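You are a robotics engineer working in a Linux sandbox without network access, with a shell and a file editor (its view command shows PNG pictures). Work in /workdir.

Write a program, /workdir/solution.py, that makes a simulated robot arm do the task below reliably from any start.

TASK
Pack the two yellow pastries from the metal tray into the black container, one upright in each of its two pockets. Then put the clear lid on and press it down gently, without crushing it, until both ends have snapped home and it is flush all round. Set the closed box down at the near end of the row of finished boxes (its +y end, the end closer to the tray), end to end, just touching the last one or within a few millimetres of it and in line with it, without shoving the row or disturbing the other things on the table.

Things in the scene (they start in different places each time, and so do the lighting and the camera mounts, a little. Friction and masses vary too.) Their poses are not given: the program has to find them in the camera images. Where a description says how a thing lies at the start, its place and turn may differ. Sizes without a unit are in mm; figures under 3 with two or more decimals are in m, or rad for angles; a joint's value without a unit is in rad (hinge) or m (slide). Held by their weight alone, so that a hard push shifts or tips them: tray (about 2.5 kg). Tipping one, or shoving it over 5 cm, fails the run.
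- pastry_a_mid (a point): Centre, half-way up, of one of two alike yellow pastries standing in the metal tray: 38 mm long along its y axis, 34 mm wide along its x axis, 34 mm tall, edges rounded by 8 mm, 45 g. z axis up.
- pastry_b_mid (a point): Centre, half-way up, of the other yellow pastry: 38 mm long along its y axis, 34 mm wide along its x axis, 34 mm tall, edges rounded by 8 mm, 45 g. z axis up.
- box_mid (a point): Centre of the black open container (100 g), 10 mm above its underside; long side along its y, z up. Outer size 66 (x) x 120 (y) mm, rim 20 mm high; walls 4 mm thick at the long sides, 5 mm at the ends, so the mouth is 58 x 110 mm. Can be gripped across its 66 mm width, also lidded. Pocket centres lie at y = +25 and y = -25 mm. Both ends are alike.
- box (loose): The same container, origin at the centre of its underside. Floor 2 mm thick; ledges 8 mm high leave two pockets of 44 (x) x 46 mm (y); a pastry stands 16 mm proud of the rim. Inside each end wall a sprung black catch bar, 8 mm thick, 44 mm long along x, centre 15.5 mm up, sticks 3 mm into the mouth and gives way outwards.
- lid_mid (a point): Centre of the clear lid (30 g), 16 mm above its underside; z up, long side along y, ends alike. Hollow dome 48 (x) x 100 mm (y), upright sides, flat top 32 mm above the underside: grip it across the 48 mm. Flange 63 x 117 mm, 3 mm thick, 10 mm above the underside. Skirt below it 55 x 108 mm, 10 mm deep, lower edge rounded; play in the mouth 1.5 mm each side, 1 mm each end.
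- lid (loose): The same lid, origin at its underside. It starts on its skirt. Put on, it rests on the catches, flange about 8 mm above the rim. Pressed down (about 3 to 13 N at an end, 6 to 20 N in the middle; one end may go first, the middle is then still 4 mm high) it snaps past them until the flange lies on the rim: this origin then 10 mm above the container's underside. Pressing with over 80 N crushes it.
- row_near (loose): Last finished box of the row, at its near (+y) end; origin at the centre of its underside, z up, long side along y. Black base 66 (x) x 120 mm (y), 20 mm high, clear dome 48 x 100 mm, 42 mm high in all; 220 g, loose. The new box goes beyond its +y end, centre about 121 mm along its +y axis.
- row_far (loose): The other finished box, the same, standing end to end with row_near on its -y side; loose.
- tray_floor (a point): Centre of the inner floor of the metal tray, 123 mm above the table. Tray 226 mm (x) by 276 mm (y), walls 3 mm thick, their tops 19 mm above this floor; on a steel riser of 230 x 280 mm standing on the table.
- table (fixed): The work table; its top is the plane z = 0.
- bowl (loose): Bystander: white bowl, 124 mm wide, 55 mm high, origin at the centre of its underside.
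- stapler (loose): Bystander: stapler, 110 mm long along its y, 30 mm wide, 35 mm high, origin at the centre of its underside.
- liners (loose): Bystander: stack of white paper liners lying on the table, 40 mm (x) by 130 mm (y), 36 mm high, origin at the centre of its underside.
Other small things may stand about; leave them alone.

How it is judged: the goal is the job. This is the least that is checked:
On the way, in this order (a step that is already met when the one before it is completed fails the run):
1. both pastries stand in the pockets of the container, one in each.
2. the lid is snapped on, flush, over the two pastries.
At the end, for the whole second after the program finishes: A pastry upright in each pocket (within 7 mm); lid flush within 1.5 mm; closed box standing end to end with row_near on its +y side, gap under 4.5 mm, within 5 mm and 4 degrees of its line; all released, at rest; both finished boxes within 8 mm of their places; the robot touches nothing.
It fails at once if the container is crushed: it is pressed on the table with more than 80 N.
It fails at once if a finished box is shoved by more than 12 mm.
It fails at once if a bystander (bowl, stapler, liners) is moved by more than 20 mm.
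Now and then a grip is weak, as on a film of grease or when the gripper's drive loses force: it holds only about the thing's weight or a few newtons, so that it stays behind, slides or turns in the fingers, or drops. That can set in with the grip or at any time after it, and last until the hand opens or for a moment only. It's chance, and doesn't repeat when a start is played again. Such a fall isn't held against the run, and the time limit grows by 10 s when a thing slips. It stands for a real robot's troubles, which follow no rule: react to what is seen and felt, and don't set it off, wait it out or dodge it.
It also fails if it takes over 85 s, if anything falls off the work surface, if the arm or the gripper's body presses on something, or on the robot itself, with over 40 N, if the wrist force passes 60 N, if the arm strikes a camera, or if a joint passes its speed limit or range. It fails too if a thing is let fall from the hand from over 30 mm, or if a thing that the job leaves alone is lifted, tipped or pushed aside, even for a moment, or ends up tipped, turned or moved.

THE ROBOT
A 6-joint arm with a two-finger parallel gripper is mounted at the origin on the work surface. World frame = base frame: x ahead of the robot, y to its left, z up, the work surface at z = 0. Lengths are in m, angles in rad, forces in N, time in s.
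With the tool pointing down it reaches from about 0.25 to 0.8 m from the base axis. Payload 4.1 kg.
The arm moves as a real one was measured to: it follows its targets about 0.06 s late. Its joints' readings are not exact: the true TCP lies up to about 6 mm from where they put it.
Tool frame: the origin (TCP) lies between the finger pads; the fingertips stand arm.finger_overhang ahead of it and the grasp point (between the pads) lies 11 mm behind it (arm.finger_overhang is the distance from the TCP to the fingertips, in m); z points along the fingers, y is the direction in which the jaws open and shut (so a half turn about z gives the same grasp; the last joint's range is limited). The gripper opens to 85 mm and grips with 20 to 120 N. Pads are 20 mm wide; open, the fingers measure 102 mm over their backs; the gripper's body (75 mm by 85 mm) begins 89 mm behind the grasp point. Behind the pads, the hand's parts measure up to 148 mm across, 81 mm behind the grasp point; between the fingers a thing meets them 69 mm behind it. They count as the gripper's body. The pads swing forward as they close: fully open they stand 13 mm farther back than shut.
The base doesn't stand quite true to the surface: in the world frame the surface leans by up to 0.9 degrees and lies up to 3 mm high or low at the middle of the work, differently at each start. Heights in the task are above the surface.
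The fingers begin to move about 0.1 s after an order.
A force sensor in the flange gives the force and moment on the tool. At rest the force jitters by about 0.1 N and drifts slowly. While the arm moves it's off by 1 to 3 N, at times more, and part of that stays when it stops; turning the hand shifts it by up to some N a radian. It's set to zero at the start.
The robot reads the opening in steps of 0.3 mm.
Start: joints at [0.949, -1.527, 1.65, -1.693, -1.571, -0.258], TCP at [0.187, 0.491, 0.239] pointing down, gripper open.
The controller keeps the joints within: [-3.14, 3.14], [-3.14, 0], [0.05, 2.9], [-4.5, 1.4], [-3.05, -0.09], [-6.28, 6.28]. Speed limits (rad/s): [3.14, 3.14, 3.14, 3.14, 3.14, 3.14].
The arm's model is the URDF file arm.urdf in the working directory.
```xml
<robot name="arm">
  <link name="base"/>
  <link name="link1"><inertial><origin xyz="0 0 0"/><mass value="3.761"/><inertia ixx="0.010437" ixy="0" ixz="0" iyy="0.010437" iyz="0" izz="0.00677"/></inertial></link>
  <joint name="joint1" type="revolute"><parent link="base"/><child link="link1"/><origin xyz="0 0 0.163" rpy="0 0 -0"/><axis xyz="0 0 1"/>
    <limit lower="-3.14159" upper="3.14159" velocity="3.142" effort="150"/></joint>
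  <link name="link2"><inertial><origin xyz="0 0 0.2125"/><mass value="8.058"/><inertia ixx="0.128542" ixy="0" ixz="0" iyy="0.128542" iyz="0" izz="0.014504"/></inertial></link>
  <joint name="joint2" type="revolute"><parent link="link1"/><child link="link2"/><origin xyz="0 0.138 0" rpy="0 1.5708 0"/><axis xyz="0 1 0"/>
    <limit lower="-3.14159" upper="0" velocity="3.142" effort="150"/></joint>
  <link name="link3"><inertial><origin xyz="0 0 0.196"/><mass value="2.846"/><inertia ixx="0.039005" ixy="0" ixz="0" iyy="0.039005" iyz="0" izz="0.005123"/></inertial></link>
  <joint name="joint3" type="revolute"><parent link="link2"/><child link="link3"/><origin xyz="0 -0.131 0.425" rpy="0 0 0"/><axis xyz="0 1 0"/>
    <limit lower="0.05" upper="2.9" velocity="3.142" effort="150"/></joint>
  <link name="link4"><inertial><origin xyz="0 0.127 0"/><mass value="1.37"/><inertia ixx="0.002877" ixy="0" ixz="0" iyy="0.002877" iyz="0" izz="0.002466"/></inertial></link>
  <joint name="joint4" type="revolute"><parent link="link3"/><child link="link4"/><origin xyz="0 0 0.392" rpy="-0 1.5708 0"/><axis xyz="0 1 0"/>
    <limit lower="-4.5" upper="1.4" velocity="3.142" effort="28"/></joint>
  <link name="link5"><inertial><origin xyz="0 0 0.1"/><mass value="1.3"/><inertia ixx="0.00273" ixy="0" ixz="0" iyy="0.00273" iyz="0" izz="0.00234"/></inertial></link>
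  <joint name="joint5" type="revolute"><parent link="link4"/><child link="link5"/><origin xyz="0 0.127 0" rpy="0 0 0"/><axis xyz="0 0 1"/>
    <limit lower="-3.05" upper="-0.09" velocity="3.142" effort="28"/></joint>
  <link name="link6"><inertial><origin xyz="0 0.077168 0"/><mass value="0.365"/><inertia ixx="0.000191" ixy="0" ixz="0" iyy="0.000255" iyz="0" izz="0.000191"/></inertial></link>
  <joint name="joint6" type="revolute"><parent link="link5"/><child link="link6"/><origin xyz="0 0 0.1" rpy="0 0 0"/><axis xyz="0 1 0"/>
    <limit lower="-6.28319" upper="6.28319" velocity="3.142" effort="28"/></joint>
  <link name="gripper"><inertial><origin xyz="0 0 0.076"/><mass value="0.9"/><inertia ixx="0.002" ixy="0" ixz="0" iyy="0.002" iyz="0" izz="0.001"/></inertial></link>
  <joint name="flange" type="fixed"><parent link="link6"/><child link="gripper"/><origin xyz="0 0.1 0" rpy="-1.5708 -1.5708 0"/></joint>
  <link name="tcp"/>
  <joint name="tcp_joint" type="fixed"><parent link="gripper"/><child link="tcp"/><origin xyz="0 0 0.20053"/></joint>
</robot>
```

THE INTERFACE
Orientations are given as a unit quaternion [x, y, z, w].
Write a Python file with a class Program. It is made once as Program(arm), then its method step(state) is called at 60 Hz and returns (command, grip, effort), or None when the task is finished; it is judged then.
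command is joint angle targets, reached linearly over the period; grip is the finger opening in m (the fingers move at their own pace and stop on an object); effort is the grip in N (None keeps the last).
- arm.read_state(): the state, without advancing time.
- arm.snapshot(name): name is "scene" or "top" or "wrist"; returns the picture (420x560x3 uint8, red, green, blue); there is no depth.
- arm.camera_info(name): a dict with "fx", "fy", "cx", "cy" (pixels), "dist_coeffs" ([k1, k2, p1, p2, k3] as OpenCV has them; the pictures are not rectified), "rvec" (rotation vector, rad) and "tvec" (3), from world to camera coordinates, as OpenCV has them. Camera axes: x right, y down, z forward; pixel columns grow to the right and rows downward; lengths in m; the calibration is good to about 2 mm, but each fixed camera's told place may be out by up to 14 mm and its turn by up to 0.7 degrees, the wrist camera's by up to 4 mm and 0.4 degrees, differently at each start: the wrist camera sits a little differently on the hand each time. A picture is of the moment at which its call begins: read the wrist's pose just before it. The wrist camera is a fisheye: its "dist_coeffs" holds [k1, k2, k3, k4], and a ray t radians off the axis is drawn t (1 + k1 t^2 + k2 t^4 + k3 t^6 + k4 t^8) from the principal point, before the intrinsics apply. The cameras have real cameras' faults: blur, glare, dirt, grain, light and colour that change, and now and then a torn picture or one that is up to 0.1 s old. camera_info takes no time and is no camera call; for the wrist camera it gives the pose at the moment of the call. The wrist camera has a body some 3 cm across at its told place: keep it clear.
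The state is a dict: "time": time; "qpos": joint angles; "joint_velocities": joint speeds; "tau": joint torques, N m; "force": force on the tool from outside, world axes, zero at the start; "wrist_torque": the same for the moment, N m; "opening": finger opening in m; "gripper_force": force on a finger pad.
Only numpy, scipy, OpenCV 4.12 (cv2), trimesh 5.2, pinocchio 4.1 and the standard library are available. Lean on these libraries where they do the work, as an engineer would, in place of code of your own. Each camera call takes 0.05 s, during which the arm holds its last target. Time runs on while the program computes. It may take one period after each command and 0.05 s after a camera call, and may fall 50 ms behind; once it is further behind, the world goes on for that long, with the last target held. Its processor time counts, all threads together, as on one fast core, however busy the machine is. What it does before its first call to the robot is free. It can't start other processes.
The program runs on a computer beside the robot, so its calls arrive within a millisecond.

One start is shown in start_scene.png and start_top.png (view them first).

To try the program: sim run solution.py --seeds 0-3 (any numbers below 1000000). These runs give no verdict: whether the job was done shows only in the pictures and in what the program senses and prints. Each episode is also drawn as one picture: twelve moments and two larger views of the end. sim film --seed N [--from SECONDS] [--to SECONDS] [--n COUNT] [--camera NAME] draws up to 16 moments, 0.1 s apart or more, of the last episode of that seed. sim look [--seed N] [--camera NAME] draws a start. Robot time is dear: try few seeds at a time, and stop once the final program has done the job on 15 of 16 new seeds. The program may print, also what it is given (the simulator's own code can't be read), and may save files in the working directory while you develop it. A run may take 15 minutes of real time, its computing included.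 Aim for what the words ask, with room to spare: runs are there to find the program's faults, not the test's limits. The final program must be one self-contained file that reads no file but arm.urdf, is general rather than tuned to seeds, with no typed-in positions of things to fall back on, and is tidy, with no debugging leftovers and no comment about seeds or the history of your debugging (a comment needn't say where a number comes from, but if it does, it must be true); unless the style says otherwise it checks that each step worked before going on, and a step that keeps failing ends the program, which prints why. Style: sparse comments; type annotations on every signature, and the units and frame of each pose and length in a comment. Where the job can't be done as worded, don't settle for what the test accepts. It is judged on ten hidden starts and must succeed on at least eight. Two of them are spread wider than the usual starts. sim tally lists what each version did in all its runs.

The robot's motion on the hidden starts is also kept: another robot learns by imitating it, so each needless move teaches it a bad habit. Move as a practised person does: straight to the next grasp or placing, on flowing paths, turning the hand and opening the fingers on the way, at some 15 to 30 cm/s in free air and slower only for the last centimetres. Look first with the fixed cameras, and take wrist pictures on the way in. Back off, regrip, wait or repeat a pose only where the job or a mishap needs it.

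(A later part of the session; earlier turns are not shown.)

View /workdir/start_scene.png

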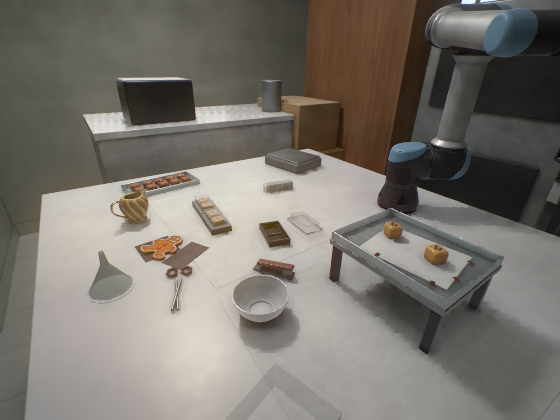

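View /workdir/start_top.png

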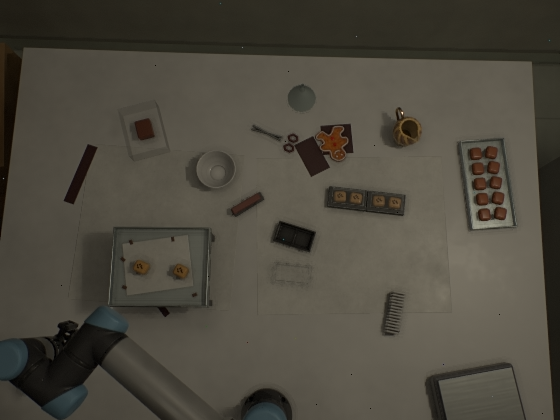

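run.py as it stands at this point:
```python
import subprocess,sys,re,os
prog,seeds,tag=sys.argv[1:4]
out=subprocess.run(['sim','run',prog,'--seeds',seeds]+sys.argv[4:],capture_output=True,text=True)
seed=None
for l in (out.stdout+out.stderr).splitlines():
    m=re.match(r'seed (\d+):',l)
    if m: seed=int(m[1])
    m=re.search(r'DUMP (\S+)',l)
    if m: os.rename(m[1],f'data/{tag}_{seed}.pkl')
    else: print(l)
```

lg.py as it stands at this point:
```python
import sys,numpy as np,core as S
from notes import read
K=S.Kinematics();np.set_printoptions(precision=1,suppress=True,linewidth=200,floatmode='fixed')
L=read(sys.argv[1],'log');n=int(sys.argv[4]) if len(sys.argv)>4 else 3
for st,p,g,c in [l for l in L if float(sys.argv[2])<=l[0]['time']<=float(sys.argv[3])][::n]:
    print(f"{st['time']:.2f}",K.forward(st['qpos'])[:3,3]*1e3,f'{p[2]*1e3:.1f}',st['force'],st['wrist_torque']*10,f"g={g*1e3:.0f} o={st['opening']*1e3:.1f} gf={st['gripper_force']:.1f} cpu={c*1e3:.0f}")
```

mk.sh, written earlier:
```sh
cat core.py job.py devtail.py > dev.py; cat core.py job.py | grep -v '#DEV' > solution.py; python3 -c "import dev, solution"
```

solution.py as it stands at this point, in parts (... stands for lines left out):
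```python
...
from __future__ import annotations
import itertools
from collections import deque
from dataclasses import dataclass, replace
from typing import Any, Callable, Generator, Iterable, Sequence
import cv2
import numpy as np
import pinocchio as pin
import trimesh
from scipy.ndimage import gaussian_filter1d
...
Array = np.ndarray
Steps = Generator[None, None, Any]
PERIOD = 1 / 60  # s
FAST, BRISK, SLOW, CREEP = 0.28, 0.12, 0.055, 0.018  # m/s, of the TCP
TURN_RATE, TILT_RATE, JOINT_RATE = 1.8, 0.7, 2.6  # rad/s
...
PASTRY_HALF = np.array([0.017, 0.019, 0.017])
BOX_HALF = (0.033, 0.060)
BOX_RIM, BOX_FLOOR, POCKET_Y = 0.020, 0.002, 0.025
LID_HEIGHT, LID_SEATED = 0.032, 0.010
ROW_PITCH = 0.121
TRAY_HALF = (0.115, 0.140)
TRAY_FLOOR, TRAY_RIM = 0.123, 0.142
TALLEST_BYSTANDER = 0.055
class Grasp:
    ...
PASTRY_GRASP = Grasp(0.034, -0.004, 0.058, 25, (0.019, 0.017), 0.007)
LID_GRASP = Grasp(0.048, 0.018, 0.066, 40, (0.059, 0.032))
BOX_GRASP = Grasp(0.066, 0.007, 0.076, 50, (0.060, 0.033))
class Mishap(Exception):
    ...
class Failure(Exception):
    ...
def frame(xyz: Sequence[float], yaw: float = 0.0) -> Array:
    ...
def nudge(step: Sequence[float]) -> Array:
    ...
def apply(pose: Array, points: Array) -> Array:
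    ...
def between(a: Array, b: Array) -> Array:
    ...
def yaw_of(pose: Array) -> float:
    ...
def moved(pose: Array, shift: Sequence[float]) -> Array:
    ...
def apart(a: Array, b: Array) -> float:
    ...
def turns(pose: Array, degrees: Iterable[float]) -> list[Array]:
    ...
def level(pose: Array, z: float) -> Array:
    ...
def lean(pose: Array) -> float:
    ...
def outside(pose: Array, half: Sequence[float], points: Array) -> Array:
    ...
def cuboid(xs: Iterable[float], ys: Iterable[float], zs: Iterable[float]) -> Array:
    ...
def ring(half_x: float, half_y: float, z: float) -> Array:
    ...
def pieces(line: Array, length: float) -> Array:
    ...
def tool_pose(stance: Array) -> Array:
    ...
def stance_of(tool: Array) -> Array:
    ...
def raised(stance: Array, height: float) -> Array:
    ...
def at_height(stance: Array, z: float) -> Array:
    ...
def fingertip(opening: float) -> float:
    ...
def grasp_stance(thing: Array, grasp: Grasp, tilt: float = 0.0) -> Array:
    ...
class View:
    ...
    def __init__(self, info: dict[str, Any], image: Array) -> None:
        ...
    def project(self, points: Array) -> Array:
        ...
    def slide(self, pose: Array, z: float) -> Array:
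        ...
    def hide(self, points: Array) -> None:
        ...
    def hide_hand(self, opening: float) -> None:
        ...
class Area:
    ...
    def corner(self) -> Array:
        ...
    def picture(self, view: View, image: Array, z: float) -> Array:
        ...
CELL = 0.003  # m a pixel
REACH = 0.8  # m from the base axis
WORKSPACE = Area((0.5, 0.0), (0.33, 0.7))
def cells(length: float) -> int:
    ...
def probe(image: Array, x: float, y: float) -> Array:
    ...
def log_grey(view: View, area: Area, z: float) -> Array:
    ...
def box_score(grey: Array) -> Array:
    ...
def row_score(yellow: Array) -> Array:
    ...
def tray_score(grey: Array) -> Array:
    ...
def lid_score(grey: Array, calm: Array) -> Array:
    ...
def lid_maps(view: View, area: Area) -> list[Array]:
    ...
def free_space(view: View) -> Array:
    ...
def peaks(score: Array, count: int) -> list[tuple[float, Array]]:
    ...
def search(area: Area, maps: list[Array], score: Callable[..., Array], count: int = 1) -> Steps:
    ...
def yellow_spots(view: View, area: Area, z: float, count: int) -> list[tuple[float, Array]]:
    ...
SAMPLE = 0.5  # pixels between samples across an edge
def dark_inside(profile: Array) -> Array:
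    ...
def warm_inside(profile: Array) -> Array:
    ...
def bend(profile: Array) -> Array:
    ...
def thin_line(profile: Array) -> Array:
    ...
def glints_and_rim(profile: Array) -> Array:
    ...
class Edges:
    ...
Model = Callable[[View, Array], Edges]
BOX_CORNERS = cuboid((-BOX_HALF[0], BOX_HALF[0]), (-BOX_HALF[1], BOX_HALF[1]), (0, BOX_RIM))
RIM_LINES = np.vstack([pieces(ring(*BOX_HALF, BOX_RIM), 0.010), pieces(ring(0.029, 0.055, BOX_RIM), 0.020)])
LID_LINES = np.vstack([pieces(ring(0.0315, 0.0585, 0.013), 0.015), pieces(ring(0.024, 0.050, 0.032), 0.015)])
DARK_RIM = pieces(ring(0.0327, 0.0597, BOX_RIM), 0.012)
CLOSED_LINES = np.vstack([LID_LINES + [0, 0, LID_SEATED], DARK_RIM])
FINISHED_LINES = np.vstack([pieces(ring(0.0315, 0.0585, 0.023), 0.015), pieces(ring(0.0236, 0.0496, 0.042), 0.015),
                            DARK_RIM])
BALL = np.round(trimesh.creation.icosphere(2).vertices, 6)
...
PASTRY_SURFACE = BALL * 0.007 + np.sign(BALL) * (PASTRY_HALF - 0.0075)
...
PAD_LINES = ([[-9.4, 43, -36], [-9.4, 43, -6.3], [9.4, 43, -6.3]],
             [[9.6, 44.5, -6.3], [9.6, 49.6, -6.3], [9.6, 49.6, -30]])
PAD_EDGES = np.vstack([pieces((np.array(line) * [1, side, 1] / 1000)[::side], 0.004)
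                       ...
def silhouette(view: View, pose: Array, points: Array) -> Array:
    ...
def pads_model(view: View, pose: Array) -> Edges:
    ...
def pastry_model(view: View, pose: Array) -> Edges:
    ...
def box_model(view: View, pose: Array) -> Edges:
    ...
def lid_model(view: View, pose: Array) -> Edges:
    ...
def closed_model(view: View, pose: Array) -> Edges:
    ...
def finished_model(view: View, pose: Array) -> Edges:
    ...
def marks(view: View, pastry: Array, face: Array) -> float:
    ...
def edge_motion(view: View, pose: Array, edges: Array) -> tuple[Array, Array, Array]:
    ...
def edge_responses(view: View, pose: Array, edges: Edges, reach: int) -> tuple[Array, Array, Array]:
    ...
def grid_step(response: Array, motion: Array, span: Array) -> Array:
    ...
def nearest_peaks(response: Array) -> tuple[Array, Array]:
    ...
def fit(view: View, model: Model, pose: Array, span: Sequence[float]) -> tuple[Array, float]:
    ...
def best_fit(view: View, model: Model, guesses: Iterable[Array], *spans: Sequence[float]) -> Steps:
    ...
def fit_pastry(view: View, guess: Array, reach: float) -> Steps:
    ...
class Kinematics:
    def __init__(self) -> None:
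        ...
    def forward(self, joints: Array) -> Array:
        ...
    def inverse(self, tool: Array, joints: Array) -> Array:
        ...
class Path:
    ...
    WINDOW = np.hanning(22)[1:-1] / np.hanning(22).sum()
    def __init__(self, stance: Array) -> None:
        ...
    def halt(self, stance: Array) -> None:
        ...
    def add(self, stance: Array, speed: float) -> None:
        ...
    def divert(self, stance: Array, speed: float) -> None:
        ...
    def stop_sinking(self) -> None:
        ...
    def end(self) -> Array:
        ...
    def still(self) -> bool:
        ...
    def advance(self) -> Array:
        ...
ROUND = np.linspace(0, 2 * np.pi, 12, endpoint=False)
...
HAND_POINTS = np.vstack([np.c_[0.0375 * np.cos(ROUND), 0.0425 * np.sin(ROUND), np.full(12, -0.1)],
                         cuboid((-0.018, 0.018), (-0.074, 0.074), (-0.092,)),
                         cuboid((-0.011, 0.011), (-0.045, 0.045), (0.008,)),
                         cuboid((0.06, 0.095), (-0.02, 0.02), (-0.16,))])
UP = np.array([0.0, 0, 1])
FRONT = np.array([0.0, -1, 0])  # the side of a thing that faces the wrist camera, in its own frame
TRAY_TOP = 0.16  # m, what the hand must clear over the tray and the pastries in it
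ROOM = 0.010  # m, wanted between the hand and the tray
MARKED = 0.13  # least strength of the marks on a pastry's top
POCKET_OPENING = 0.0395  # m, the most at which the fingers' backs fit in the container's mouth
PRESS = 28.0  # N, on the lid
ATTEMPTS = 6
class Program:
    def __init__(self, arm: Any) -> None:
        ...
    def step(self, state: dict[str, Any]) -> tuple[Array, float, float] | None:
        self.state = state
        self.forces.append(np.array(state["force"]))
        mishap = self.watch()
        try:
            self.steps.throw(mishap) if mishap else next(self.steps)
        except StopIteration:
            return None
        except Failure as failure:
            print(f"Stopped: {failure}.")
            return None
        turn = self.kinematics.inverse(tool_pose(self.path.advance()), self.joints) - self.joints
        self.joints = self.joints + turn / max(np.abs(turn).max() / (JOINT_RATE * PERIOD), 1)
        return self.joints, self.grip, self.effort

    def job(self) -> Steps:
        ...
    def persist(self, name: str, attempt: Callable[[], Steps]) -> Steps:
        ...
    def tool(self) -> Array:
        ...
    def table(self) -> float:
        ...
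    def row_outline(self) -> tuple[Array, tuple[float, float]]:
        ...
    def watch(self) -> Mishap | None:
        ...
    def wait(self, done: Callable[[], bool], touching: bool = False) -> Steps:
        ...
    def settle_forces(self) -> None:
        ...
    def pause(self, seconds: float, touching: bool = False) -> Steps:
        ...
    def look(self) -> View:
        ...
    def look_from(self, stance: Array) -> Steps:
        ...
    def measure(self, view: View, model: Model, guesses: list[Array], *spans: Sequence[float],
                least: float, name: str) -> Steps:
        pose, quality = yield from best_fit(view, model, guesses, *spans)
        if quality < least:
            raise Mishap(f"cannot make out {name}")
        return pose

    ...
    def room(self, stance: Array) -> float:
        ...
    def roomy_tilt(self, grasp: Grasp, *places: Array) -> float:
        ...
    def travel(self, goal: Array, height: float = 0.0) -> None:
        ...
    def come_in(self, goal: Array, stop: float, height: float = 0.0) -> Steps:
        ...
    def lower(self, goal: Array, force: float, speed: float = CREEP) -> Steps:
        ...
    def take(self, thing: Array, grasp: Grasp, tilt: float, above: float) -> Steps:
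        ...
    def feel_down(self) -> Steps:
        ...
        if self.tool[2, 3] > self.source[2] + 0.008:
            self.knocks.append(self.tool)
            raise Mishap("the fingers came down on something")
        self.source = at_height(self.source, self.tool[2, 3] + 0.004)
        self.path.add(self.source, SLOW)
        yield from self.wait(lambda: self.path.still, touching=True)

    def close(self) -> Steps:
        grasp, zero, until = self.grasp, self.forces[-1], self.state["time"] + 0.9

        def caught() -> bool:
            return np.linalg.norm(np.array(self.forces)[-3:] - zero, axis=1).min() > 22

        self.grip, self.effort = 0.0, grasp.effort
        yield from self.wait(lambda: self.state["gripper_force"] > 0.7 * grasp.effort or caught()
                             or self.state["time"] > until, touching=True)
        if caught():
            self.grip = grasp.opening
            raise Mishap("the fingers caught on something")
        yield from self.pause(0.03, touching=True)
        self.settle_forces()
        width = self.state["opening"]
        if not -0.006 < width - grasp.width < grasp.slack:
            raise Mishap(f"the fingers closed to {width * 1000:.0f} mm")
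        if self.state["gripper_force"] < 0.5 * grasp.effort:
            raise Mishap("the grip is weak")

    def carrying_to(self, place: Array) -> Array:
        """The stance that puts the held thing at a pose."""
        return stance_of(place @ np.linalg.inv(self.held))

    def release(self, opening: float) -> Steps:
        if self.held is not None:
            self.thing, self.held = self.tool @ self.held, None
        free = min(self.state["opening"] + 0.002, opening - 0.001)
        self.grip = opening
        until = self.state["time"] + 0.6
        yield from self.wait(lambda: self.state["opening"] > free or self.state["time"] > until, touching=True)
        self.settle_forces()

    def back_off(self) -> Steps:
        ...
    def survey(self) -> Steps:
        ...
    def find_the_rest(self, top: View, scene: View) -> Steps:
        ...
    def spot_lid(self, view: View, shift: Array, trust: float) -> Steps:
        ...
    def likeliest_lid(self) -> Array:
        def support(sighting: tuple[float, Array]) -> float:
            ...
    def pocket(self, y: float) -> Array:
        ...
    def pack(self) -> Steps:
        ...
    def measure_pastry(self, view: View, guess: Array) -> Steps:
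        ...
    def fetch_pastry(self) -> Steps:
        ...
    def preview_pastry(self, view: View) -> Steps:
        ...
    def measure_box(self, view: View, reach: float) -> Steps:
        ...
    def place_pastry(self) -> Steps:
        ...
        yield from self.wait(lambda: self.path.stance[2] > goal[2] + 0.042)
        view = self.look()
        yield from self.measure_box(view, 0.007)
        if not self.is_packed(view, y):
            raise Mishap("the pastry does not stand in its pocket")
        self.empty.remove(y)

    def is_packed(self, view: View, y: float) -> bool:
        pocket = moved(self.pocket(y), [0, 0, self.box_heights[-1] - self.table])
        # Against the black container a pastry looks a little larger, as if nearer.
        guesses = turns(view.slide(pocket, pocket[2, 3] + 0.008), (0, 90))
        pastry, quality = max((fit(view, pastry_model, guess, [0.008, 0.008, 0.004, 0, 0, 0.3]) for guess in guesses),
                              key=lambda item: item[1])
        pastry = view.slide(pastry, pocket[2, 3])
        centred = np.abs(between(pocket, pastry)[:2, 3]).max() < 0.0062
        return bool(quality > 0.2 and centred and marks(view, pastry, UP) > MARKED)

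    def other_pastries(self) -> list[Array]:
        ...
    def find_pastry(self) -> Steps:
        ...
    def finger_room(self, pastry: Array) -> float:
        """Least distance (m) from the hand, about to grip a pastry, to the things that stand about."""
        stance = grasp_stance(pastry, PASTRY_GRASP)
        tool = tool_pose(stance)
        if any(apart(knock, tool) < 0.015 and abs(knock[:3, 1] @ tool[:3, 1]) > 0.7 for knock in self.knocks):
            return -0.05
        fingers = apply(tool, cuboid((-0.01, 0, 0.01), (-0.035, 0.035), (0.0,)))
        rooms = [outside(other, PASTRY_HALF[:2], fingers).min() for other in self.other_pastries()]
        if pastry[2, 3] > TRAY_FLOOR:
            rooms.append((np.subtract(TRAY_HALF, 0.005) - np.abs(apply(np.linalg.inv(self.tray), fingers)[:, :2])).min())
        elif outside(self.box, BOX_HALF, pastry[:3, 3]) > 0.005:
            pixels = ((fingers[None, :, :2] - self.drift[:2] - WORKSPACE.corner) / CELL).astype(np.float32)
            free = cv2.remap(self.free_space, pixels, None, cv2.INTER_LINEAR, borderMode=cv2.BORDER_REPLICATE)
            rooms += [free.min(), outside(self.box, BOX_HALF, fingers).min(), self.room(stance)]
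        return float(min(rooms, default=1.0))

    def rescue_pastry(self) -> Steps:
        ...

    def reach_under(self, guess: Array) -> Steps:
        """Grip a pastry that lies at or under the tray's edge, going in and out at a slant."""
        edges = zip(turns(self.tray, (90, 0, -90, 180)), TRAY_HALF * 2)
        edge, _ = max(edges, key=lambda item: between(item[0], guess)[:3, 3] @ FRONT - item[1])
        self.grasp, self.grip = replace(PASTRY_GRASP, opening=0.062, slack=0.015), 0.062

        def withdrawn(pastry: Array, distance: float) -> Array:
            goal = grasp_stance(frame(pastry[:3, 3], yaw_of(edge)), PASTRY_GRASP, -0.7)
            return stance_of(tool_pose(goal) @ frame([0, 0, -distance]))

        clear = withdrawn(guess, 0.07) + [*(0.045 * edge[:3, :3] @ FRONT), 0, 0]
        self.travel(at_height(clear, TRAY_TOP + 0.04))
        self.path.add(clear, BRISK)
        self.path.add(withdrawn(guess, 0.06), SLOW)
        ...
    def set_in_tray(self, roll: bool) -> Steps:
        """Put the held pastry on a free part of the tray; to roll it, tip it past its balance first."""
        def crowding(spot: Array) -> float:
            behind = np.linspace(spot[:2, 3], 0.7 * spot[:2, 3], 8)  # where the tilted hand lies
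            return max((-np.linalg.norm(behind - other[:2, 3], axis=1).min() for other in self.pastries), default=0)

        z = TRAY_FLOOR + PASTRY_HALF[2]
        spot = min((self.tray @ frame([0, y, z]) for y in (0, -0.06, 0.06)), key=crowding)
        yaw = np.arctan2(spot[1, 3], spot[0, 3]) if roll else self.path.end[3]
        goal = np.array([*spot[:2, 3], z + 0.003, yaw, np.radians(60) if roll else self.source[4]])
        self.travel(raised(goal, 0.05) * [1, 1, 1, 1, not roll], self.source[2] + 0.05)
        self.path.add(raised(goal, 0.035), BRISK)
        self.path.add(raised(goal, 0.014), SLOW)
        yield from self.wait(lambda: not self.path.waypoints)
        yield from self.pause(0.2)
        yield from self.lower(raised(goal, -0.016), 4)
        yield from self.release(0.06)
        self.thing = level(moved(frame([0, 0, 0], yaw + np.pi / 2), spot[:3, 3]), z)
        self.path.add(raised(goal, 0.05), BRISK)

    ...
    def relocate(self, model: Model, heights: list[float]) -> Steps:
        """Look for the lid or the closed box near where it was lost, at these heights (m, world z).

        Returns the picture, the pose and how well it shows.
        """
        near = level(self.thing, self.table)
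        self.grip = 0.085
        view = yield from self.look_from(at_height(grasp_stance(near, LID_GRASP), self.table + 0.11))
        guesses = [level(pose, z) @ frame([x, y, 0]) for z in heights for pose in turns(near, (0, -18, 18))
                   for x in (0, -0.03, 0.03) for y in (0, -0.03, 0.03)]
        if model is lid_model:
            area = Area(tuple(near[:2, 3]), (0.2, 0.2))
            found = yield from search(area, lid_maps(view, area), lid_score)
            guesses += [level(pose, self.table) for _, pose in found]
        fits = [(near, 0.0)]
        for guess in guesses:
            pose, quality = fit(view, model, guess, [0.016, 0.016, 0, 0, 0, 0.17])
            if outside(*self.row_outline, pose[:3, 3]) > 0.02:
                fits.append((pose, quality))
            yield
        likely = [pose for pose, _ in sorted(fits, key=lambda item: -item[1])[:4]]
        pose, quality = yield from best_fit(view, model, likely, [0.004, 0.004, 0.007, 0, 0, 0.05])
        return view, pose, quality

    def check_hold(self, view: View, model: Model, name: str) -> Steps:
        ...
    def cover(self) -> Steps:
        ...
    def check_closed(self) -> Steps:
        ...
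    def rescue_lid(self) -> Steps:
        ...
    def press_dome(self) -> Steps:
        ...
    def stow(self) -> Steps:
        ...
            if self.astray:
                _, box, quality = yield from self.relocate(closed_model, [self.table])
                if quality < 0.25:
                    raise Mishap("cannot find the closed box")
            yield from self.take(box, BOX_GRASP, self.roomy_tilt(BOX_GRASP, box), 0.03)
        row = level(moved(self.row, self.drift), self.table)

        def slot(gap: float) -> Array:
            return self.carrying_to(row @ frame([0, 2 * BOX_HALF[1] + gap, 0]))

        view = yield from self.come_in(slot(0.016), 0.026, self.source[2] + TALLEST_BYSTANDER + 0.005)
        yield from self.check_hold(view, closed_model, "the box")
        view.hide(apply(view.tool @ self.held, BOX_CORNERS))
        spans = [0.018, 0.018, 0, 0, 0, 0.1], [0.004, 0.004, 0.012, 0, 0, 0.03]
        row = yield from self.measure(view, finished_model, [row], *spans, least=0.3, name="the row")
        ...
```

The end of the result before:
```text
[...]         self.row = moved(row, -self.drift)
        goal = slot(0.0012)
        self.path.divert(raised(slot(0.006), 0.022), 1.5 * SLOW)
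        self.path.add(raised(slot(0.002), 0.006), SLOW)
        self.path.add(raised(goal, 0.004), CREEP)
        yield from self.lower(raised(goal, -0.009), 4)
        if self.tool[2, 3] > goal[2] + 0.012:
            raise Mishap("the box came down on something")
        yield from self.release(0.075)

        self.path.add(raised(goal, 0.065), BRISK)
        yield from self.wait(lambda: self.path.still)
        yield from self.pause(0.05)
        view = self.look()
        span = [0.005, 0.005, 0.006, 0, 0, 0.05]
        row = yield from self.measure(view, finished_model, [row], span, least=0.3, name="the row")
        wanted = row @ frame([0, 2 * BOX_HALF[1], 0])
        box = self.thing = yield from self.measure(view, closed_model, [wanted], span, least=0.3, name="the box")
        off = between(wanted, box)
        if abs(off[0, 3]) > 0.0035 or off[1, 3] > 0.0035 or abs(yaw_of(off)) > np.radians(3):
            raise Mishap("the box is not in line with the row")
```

```bash
cd /workdir && cat > ed8.py <<'EOF'
j=open('job.py').read()
def R(s,a,b):
    assert s.count(a)==1,(s.count(a),a)
    return s.replace(a,b)
j=R(j,'''            self.steps.throw(mishap) if mishap else next(self.steps)
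''','''            if mishap:
                self.steps.throw(mishap)
            else:
                next(self.steps)
''')
j=R(j,'''        pose, quality = yield from best_fit(view, model, guesses, *spans)
        self.note(name, view, model, pose, quality, guesses[0])  #DEV
''','''        """Fit a model; if it shows poorly, try once more in a fresh picture with the same parts hidden."""
        pose, quality = yield from best_fit(view, model, guesses, *spans)
        if quality < least:
            clear, view = view.clear, self.look()
            view.clear &= clear
            pose, quality = yield from best_fit(view, model, guesses, *spans)
        self.note(name, view, model, pose, quality, guesses[0])  #DEV
''')
j=R(j,'''            rooms.append((np.subtract(TRAY_HALF, 0.005) - np.abs(apply(np.linalg.inv(self.tray), fingers)[:, :2])).min())
''','''            in_tray = apply(np.linalg.inv(self.tray), fingers)[:, :2]
            rooms.append((TRAY_HALF - np.abs(in_tray)).min() - 0.005)
''')
j=R(j,'''        self.travel(raised(goal, 0.05) * [1, 1, 1, 1, not roll], self.source[2] + 0.05)
''','''        self.travel(np.r_[raised(goal, 0.05)[:4], self.source[4]], self.source[2] + 0.05)
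''')
j=R(j,'''        def crowding(spot: Array) -> float:
''','''
        def crowding(spot: Array) -> float:
''')
j=R(j,'''        """Look for the lid or the closed box near where it was lost, at these heights (m, world z).

        Returns the picture, the pose and how well it shows.
        """
''','''        """Look for the lost lid or box at these heights (m, world z); returns the picture, pose and quality."""
''')
j=R(j,'''    def release(self, opening: float) -> Steps:
''','''    def release(self, opening: float) -> Steps:
        """Start opening the fingers to this width (m), and wait until they are off the thing."""
''')
j=R(j,'''    def close(self) -> Steps:
''','''    def close(self) -> Steps:
        """Shut the fingers, and check that they hold a thing of the grasp's width."""
''')
j=R(j,'''        def slot(gap: float) -> Array:
''','''        def slot(gap: float) -> Array:
            """The stance that stands the box this far (m) off the row's end."""
''')
j=R(j,'''        def withdrawn(pastry: Array, distance: float) -> Array:
''','''        def withdrawn(pastry: Array, distance: float) -> Array:
            """The slanted grasp, drawn back by a distance (m) along the tool's z."""
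''')
j=R(j,'''    def is_packed(self, view: View, y: float) -> bool:
''','''    def is_packed(self, view: View, y: float) -> bool:
        """Whether a pastry stands upright in the pocket at the container's y (m)."""
''')
open('job.py','w').write(j)
EOF
python3 ed8.py; sh mk.sh; echo "{'p1':0.25,'box':0.22}" > drop.txt; python3 run.py dev.py 15 x | grep -v -e 'lid?' -e pads -e spots -e rows -e boxes
```

```text
seed 15: ran (34.82 s)
  peaks (forces smoothed over 0.04 s; joint_speed as a share of its limit): {'wrist_N': 36.05, 'joint_speed': 0.53}
  printed:
    2.32 the pastry [483.8 522.3 142.8] 25.6 q=0.50 [-1.2  1.3  2.8] [ 0.   0.  25.6]
    2.32 take tilt=0.0 aside=0.0 room=0.000
    3.32 grip 32.3 27.3
    3.47 other [505.2 396.  136.9] -2.6 q=0.62 [ 0.4 -0.3 -5.9] [ 0.  -0.  -2.6]
    3.58 TEST DROP at [483.5 521.8 162.6]
    While packing a pastry: it slipped in the fingers.
    5.15 fallen? [(0.16, array([499.6, 508.2, 140. ])), (0.0, array([295.6, 553.2,  20. ])), (0.0, array([604.6, 238.2,  20. ]))]
    6.02 the pastry [499.7 508.  142.5] 23.0 q=0.49 [ 0.1 -0.2  2.5] [ 0.  0. 23.]
    6.02 take tilt=0.0 aside=0.0 room=0.000
    7.95 lower None 0.4
    8.25 grip 32.3 27.3
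    10.68 held [526.8  17.4  79.3] 10.0 q=0.22 [ 0.  -0.  -3.9] [-0. -0.  0.]
    10.77 the container [525.7  35.5  -3.4] 20.9 q=0.53 [ 1.9 -7.1 -3.4] [ 0.   0.  10.9]
    11.87 lower 0.0 8.0
    12.60 the container [525.5  35.6  -4.6] 21.0 q=0.42 [-0.1  0.2 -1.3] [0.  0.  0.1]
    12.60 packed 0.56 [535.1  12.9  14.4] 21.7 q=0.44 [0.8 0.4 0. ] [0.  0.  0.7]
    14.70 the pastry [505.3 396.1 136.4] -2.4 q=0.49 [ 0.6 -1.1 -6.4] [0.  0.  0.2]
    14.70 take tilt=0.0 aside=0.0 room=0.000
    15.60 grip 32.5 26.4
    17.50 held [516.5  58.8  77.4] 21.0 q=0.29 [-0.   0.  -1.9] [-0.  0. -0.]
    17.58 the container [525.8  35.9  -8.9] 20.7 q=0.59 [ 0.3  0.2 -4.9] [ 0.  -0.  -0.4]
    18.67 lower 0.0 8.3
    19.40 the container [525.6  35.6  -4.6] 20.8 q=0.52 [-0.3 -0.2  0. ] [0.  0.  0.2]
    19.40 packed 0.55 [518.2  58.7  14.4] 20.2 q=0.40 [ 1.3 -0.7 -0. ] [ 0.  -0.  -0.6]
    20.72 the lid [ 522.  -138.4   -6.8] 12.1 q=0.37 [-0.2 -0.1 -2.2] [ 0.  -0.  -0.6]
    20.72 take tilt=0.0 aside=0.0 room=0.430
    21.60 grip 45.5 41.3
    22.97 hold [526.1  34.9  44.5] 21.2 q=0.69 [ 0.2 -1.   0.1] [-0.   0.   0.3]
    24.23 lower 8.4 13.1
    24.58 the lid [526.2  35.7  -4.7] 20.6 q=0.52 [ 0.6 -0.1 -1.1] [ 0.6 -0.  -0.2]
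    24.58 take tilt=0.0 aside=0.0 room=0.256
    25.28 grip 62.7 51.3
    25.52 TEST DROP at [525.5  35.8  14.4]
    While adding the box to the row: it slipped in the fingers.
    27.73 flat [538.3  33.5  -4.1] 19.8 q=0.54
    27.73 take tilt=0.0 aside=0.0 room=0.260
    29.87 lower None 0.4
    30.10 grip 62.7 52.0
    31.33 hold [661.4 -40.   36.7] 10.1 q=0.46 [ 0.7 -0.4 -3.7] [ 0.  -0.   0.1]
    31.47 the row [ 680.5 -170.    -8.2] 12.9 q=0.57 [-3.2  4.3 -3.6] [0.  0.  2.9]
    32.43 lower 0.0 9.4
    33.50 the row [ 680.4 -169.6   -8.1] 12.9 q=0.63 [-0.   0.4  0.1] [0. 0. 0.]
    33.52 the box [653.9 -51.2  -5.9] 12.7 q=0.54 [0.6 1.3 2.2] [ 0.  -0.  -0.1]
seed 15 drawn, picture: /workdir/pics/film_49_15.png
1 run
```

```bash
cd /workdir && echo "{}" > drop.txt && md5sum solution.py && grep -c -i -e DEV -e seed solution.py; sim run solution.py --seeds 100-103
```

```text
f065424bdf197ed6ef88ad5f28f1ff1e  solution.py
0
seed 100: ran (25.07 s)
  peaks (forces smoothed over 0.04 s; joint_speed as a share of its limit): {'wrist_N': 35.32, 'joint_speed': 0.49}
seed 101: ran (24.8 s)
  peaks (forces smoothed over 0.04 s; joint_speed as a share of its limit): {'wrist_N': 33.62, 'joint_speed': 0.46}
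seed 102: ran (25.57 s)
  peaks (forces smoothed over 0.04 s; joint_speed as a share of its limit): {'wrist_N': 34.56, 'joint_speed': 0.5}
seed 103: ran (26.9 s)
  peaks (forces smoothed over 0.04 s; joint_speed as a share of its limit): {'wrist_N': 36.21, 'joint_speed': 0.47}
  printed:
    While adding the box to the row: the box came down on something.
    While adding the box to the row: the box came down on something.
    While adding the box to the row: the box came down on something.
    While adding the box to the row: the box came down on something.
    While adding the box to the row: the box came down on something.
    While adding the box to the row: the box came down on something.
    Stopped: adding the box to the row keeps failing: the box came down on something.
seed 100 drawn, picture: /workdir/pics/film_53_100.png
seed 101 drawn, picture: /workdir/pics/film_53_101.png
seed 102 drawn, picture: /workdir/pics/film_53_102.png
seed 103 drawn, picture: /workdir/pics/film_53_103.png
4 run
```

View /workdir/pics/film_53_103.png

```bash
cd /workdir && python3 run.py dev.py 103 d | tail -n 42; python3 lg.py d_103 21 23 4
```

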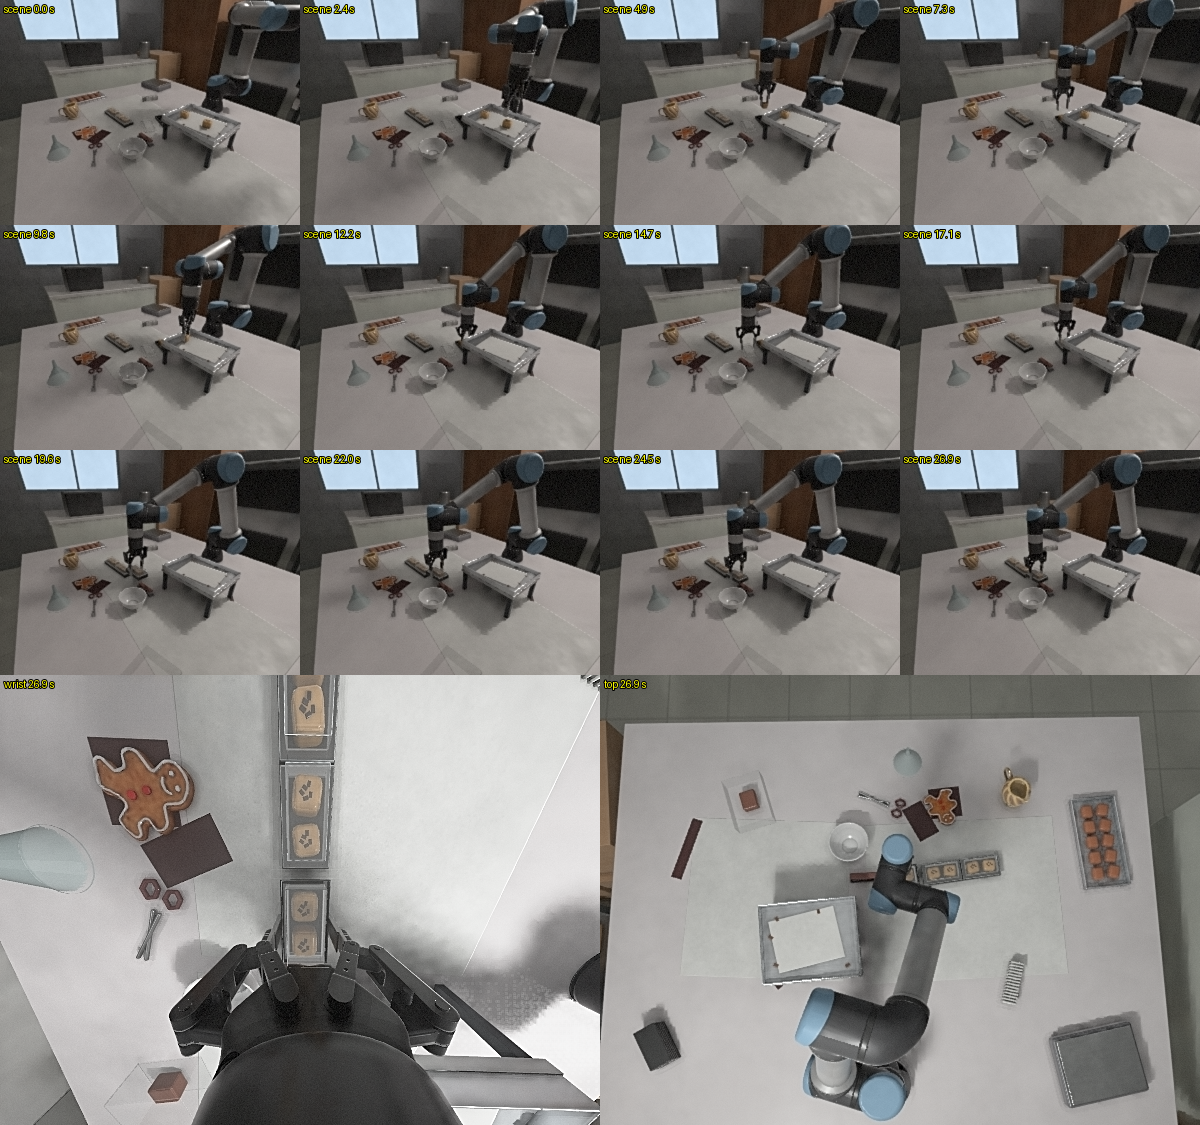

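```text
    9.38 lid? True [(38, [531, -43]), (0, [744, -11]), (0, [612, -61]), (0, [712, 21])]
    9.58 grip 32.5 26.2
    11.03 held [423.8 -18.5  77.8] -13.0 q=0.32 [-0.   0.   0.3] [-0. -0.  0.]
    11.12 the container [418.  -42.8  -7. ] -13.0 q=0.60 [-0.3 -0.  -1.2] [ 0. -0. -0.]
    12.35 lower 0.0 5.5
    13.12 the container [418.1 -42.9  -6. ] -12.9 q=0.46 [ 0.1 -0.  -0.2] [0.  0.  0.1]
    13.12 packed 0.50 [423.2 -21.2  13. ] -10.4 q=0.38 [ 0.1 -2.8  0. ] [0.  0.  2.5]
    14.12 the lid [533.  -44.2  -7.1] -19.1 q=0.50 [ 1.2 -0.4 -1.2] [ 0.  -0.  -0.2]
    14.12 take tilt=0.0 aside=0.0 room=0.079
    15.00 grip 45.5 41.4
    16.15 hold [418.2 -42.9  44.1] -12.8 q=0.66 [0.1 0.1 0.8] [-0.  -0.   0.1]
    17.43 lower 8.0 12.5
    17.78 the lid [418.7 -43.3  -5.2] -12.9 q=0.44 [ 0.7 -0.3 -0.3] [0.  0.  0.1]
    17.78 take tilt=0.0 aside=0.0 room=0.075
    18.47 grip 62.9 50.0
    19.88 hold [610.7 -42.   39. ] 4.8 q=0.48 [-0.2 -0.3  0.2] [-0.   0.  -0.2]
    20.02 the row [ 626.1 -178.    -6.3] 7.6 q=0.53 [ 3.1 -1.  -0.4] [0.  0.  2.6]
    20.18 lower 0.7 37.5
    While adding the box to the row: the box came down on something.
    20.98 hold [608.1 -43.3  39.5] 7.3 q=0.47 [ 0.1 -0.2  0.6] [-0.   0.  -0.3]
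    21.12 the row [ 625.9 -177.9   -6.5] 7.7 q=0.50 [-0.2  0.1 -0.6] [0.  0.  0.1]
    21.28 lower 0.0 38.0
    While adding the box to the row: the box came down on something.
    22.07 hold [607.7 -43.1  40.2] 7.4 q=0.48 [ 0.1 -0.1  0.7] [ 0.   0.  -0.2]
    22.20 the row [ 626.  -178.    -6.5] 7.6 q=0.53 [ 0.  -0.1 -0.6] [ 0. -0. -0.]
    22.38 lower 0.7 37.8
    While adding the box to the row: the box came down on something.
    23.18 hold [607.8 -43.2  39.4] 7.8 q=0.40 [ 0.1 -0.   0.5] [ 0.  -0.   0.1]
    23.32 the row [ 626.  -178.    -6.3] 7.6 q=0.51 [ 0.  -0.  -0.4] [ 0.  -0.  -0.1]
    23.48 lower 0.0 37.8
    While adding the box to the row: the box came down on something.
    24.28 hold [607.9 -42.8  35.1] 7.7 q=0.41 [ 0.1  0.3 -3.9] [-0.  -0.   0.1]
    24.42 the row [ 626.  -178.    -6.5] 7.6 q=0.52 [-0.  -0.  -0.6] [0. 0. 0.]
    24.58 lower 0.0 33.9
    While adding the box to the row: the box came down on something.
    25.37 hold [608.  -43.1  39.2] 7.5 q=0.42 [ 0.1  0.1 -0.2] [-0.   0.  -0.1]
    25.50 the row [ 626.  -178.    -6.5] 7.6 q=0.53 [ 0.   0.1 -0.6] [0. 0. 0.]
    25.77 lower 0.0 33.4
    While adding the box to the row: the box came down on something.
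    Stopped: adding the box to the row keeps failing: the box came down on something.
seed 103 drawn, picture: /workdir/pics/film_54_103.png
1 run
21.00 [607.9 -42.8  44.1] 41.8 [-5.1 -0.3 -1.8] [ 0.1  2.6 -0.8] g=0 o=62.4 gf=55.1 cpu=7
21.07 [608.2 -42.9  41.8] 38.2 [-5.1  0.1 -2.0] [ 0.2  1.6 -0.8] g=0 o=62.4 gf=55.1 cpu=8
21.13 [608.2 -42.9  38.2] 34.5 [-5.1 -0.5 -2.1] [-0.1  2.0 -0.7] g=0 o=62.4 gf=55.1 cpu=0
21.20 [608.1 -42.9  34.5] 31.1 [-4.5 -0.4 -2.7] [ 0.2  1.6 -0.7] g=0 o=62.4 gf=55.1 cpu=0
21.27 [608.1 -43.3  31.1] 28.2 [-5.4  0.4  0.2] [ 3.3  2.3 -0.6] g=0 o=62.4 gf=55.4 cpu=0
21.33 [608.7 -44.5  28.9] 28.4 [-5.4  0.4  7.2] [ 9.1  0.6 -0.6] g=0 o=62.4 gf=56.1 cpu=0
21.40 [608.8 -44.9  28.8] 30.0 [-5.5  0.3  6.2] [ 9.2  1.1 -0.4] g=0 o=62.4 gf=56.0 cpu=0
21.47 [608.7 -45.0  30.3] 34.3 [-4.8 -0.4 -0.5] [ 2.9 -0.1 -1.0] g=0 o=62.4 gf=55.4 cpu=0
21.53 [608.1 -45.0  33.9] 41.2 [-4.4  0.0 -4.5] [ 0.2  1.8 -0.7] g=0 o=62.4 gf=55.1 cpu=0
21.60 [608.1 -45.0  40.4] 49.0 [-5.0 -0.7 -3.4] [ 0.0  1.7 -0.7] g=0 o=62.4 gf=55.2 cpu=0
21.67 [608.2 -44.8  48.1] 54.9 [-5.9 -0.3 -2.6] [-0.1  1.8 -0.9] g=0 o=62.4 gf=55.2 cpu=0
21.73 [608.3 -44.4  54.3] 56.6 [-5.4 -1.1 -1.9] [-0.4  1.7 -0.7] g=0 o=62.4 gf=55.2 cpu=0
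21.80 [608.2 -43.5  56.6] 54.6 [-5.2 -0.4 -1.1] [ 0.1  1.8 -0.8] g=0 o=62.4 gf=55.2 cpu=0
21.87 [608.0 -42.9  54.9] 51.0 [-5.7  0.1 -3.1] [ 0.4  2.0 -0.9] g=0 o=62.4 gf=55.2 cpu=0
21.93 [607.7 -42.6  51.2] 47.3 [-5.2 -0.4 -2.0] [ 0.1  2.2 -0.8] g=0 o=62.4 gf=55.2 cpu=0
22.00 [607.6 -42.6  47.4] 43.7 [-4.6 -0.0 -2.4] [-0.0  1.8 -0.7] g=0 o=62.4 gf=55.2 cpu=13
22.12 [607.6 -42.6  43.3] 40.0 [-4.8 -0.7 -1.1] [-0.2  1.6 -0.7] g=0 o=62.4 gf=55.2 cpu=5
22.18 [607.7 -42.7  40.1] 36.3 [-5.5 -0.3 -2.2] [-0.0  2.0 -0.9] g=0 o=62.4 gf=55.2 cpu=7
22.25 [607.6 -42.6  36.3] 32.7 [-6.0  0.0 -2.3] [-0.0  2.0 -0.8] g=0 o=62.4 gf=55.2 cpu=0
22.32 [607.6 -42.8  32.7] 29.4 [-6.4 -0.2 -2.2] [ 0.3  2.3 -0.8] g=0 o=62.4 gf=55.2 cpu=0
22.38 [607.9 -43.7  29.5] 27.1 [-6.5  0.8  5.4] [ 8.1  2.8 -0.4] g=0 o=62.4 gf=55.9 cpu=0
22.45 [608.5 -45.1  27.7] 27.5 [-5.8  0.7  8.1] [ 9.7  0.9 -0.6] g=0 o=62.4 gf=56.2 cpu=0
22.52 [608.6 -45.4  28.0] 29.7 [-4.9  1.1  6.5] [ 8.9  0.6 -0.7] g=0 o=62.4 gf=56.0 cpu=0
22.58 [608.3 -45.5  29.9] 34.8 [-4.0  0.3 -2.8] [ 0.8  0.8 -0.9] g=0 o=62.4 gf=55.3 cpu=0
22.65 [607.8 -45.5  34.2] 42.2 [-5.1 -0.7 -3.0] [ 0.1  2.2 -0.8] g=0 o=62.4 gf=55.2 cpu=0
22.72 [607.8 -45.4  41.3] 49.8 [-5.0 -0.6 -3.4] [-0.0  1.7 -0.7] g=0 o=62.4 gf=55.2 cpu=1
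22.78 [608.0 -45.2  49.0] 55.0 [-4.7 -0.5 -3.2] [-0.2  1.6 -0.7] g=0 o=62.4 gf=55.2 cpu=1
22.85 [608.1 -44.5  54.6] 56.0 [-5.2 -0.6 -2.0] [-0.0  1.7 -0.8] g=0 o=62.4 gf=55.2 cpu=0
22.92 [608.2 -43.6  56.0] 53.4 [-4.9  0.1 -1.3] [ 0.2  1.6 -0.8] g=0 o=62.4 gf=55.2 cpu=0
22.98 [607.9 -42.9  53.7] 49.8 [-5.3 -0.3 -1.7] [ 0.2  2.0 -0.7] g=0 o=62.4 gf=55.2 cpu=0
```

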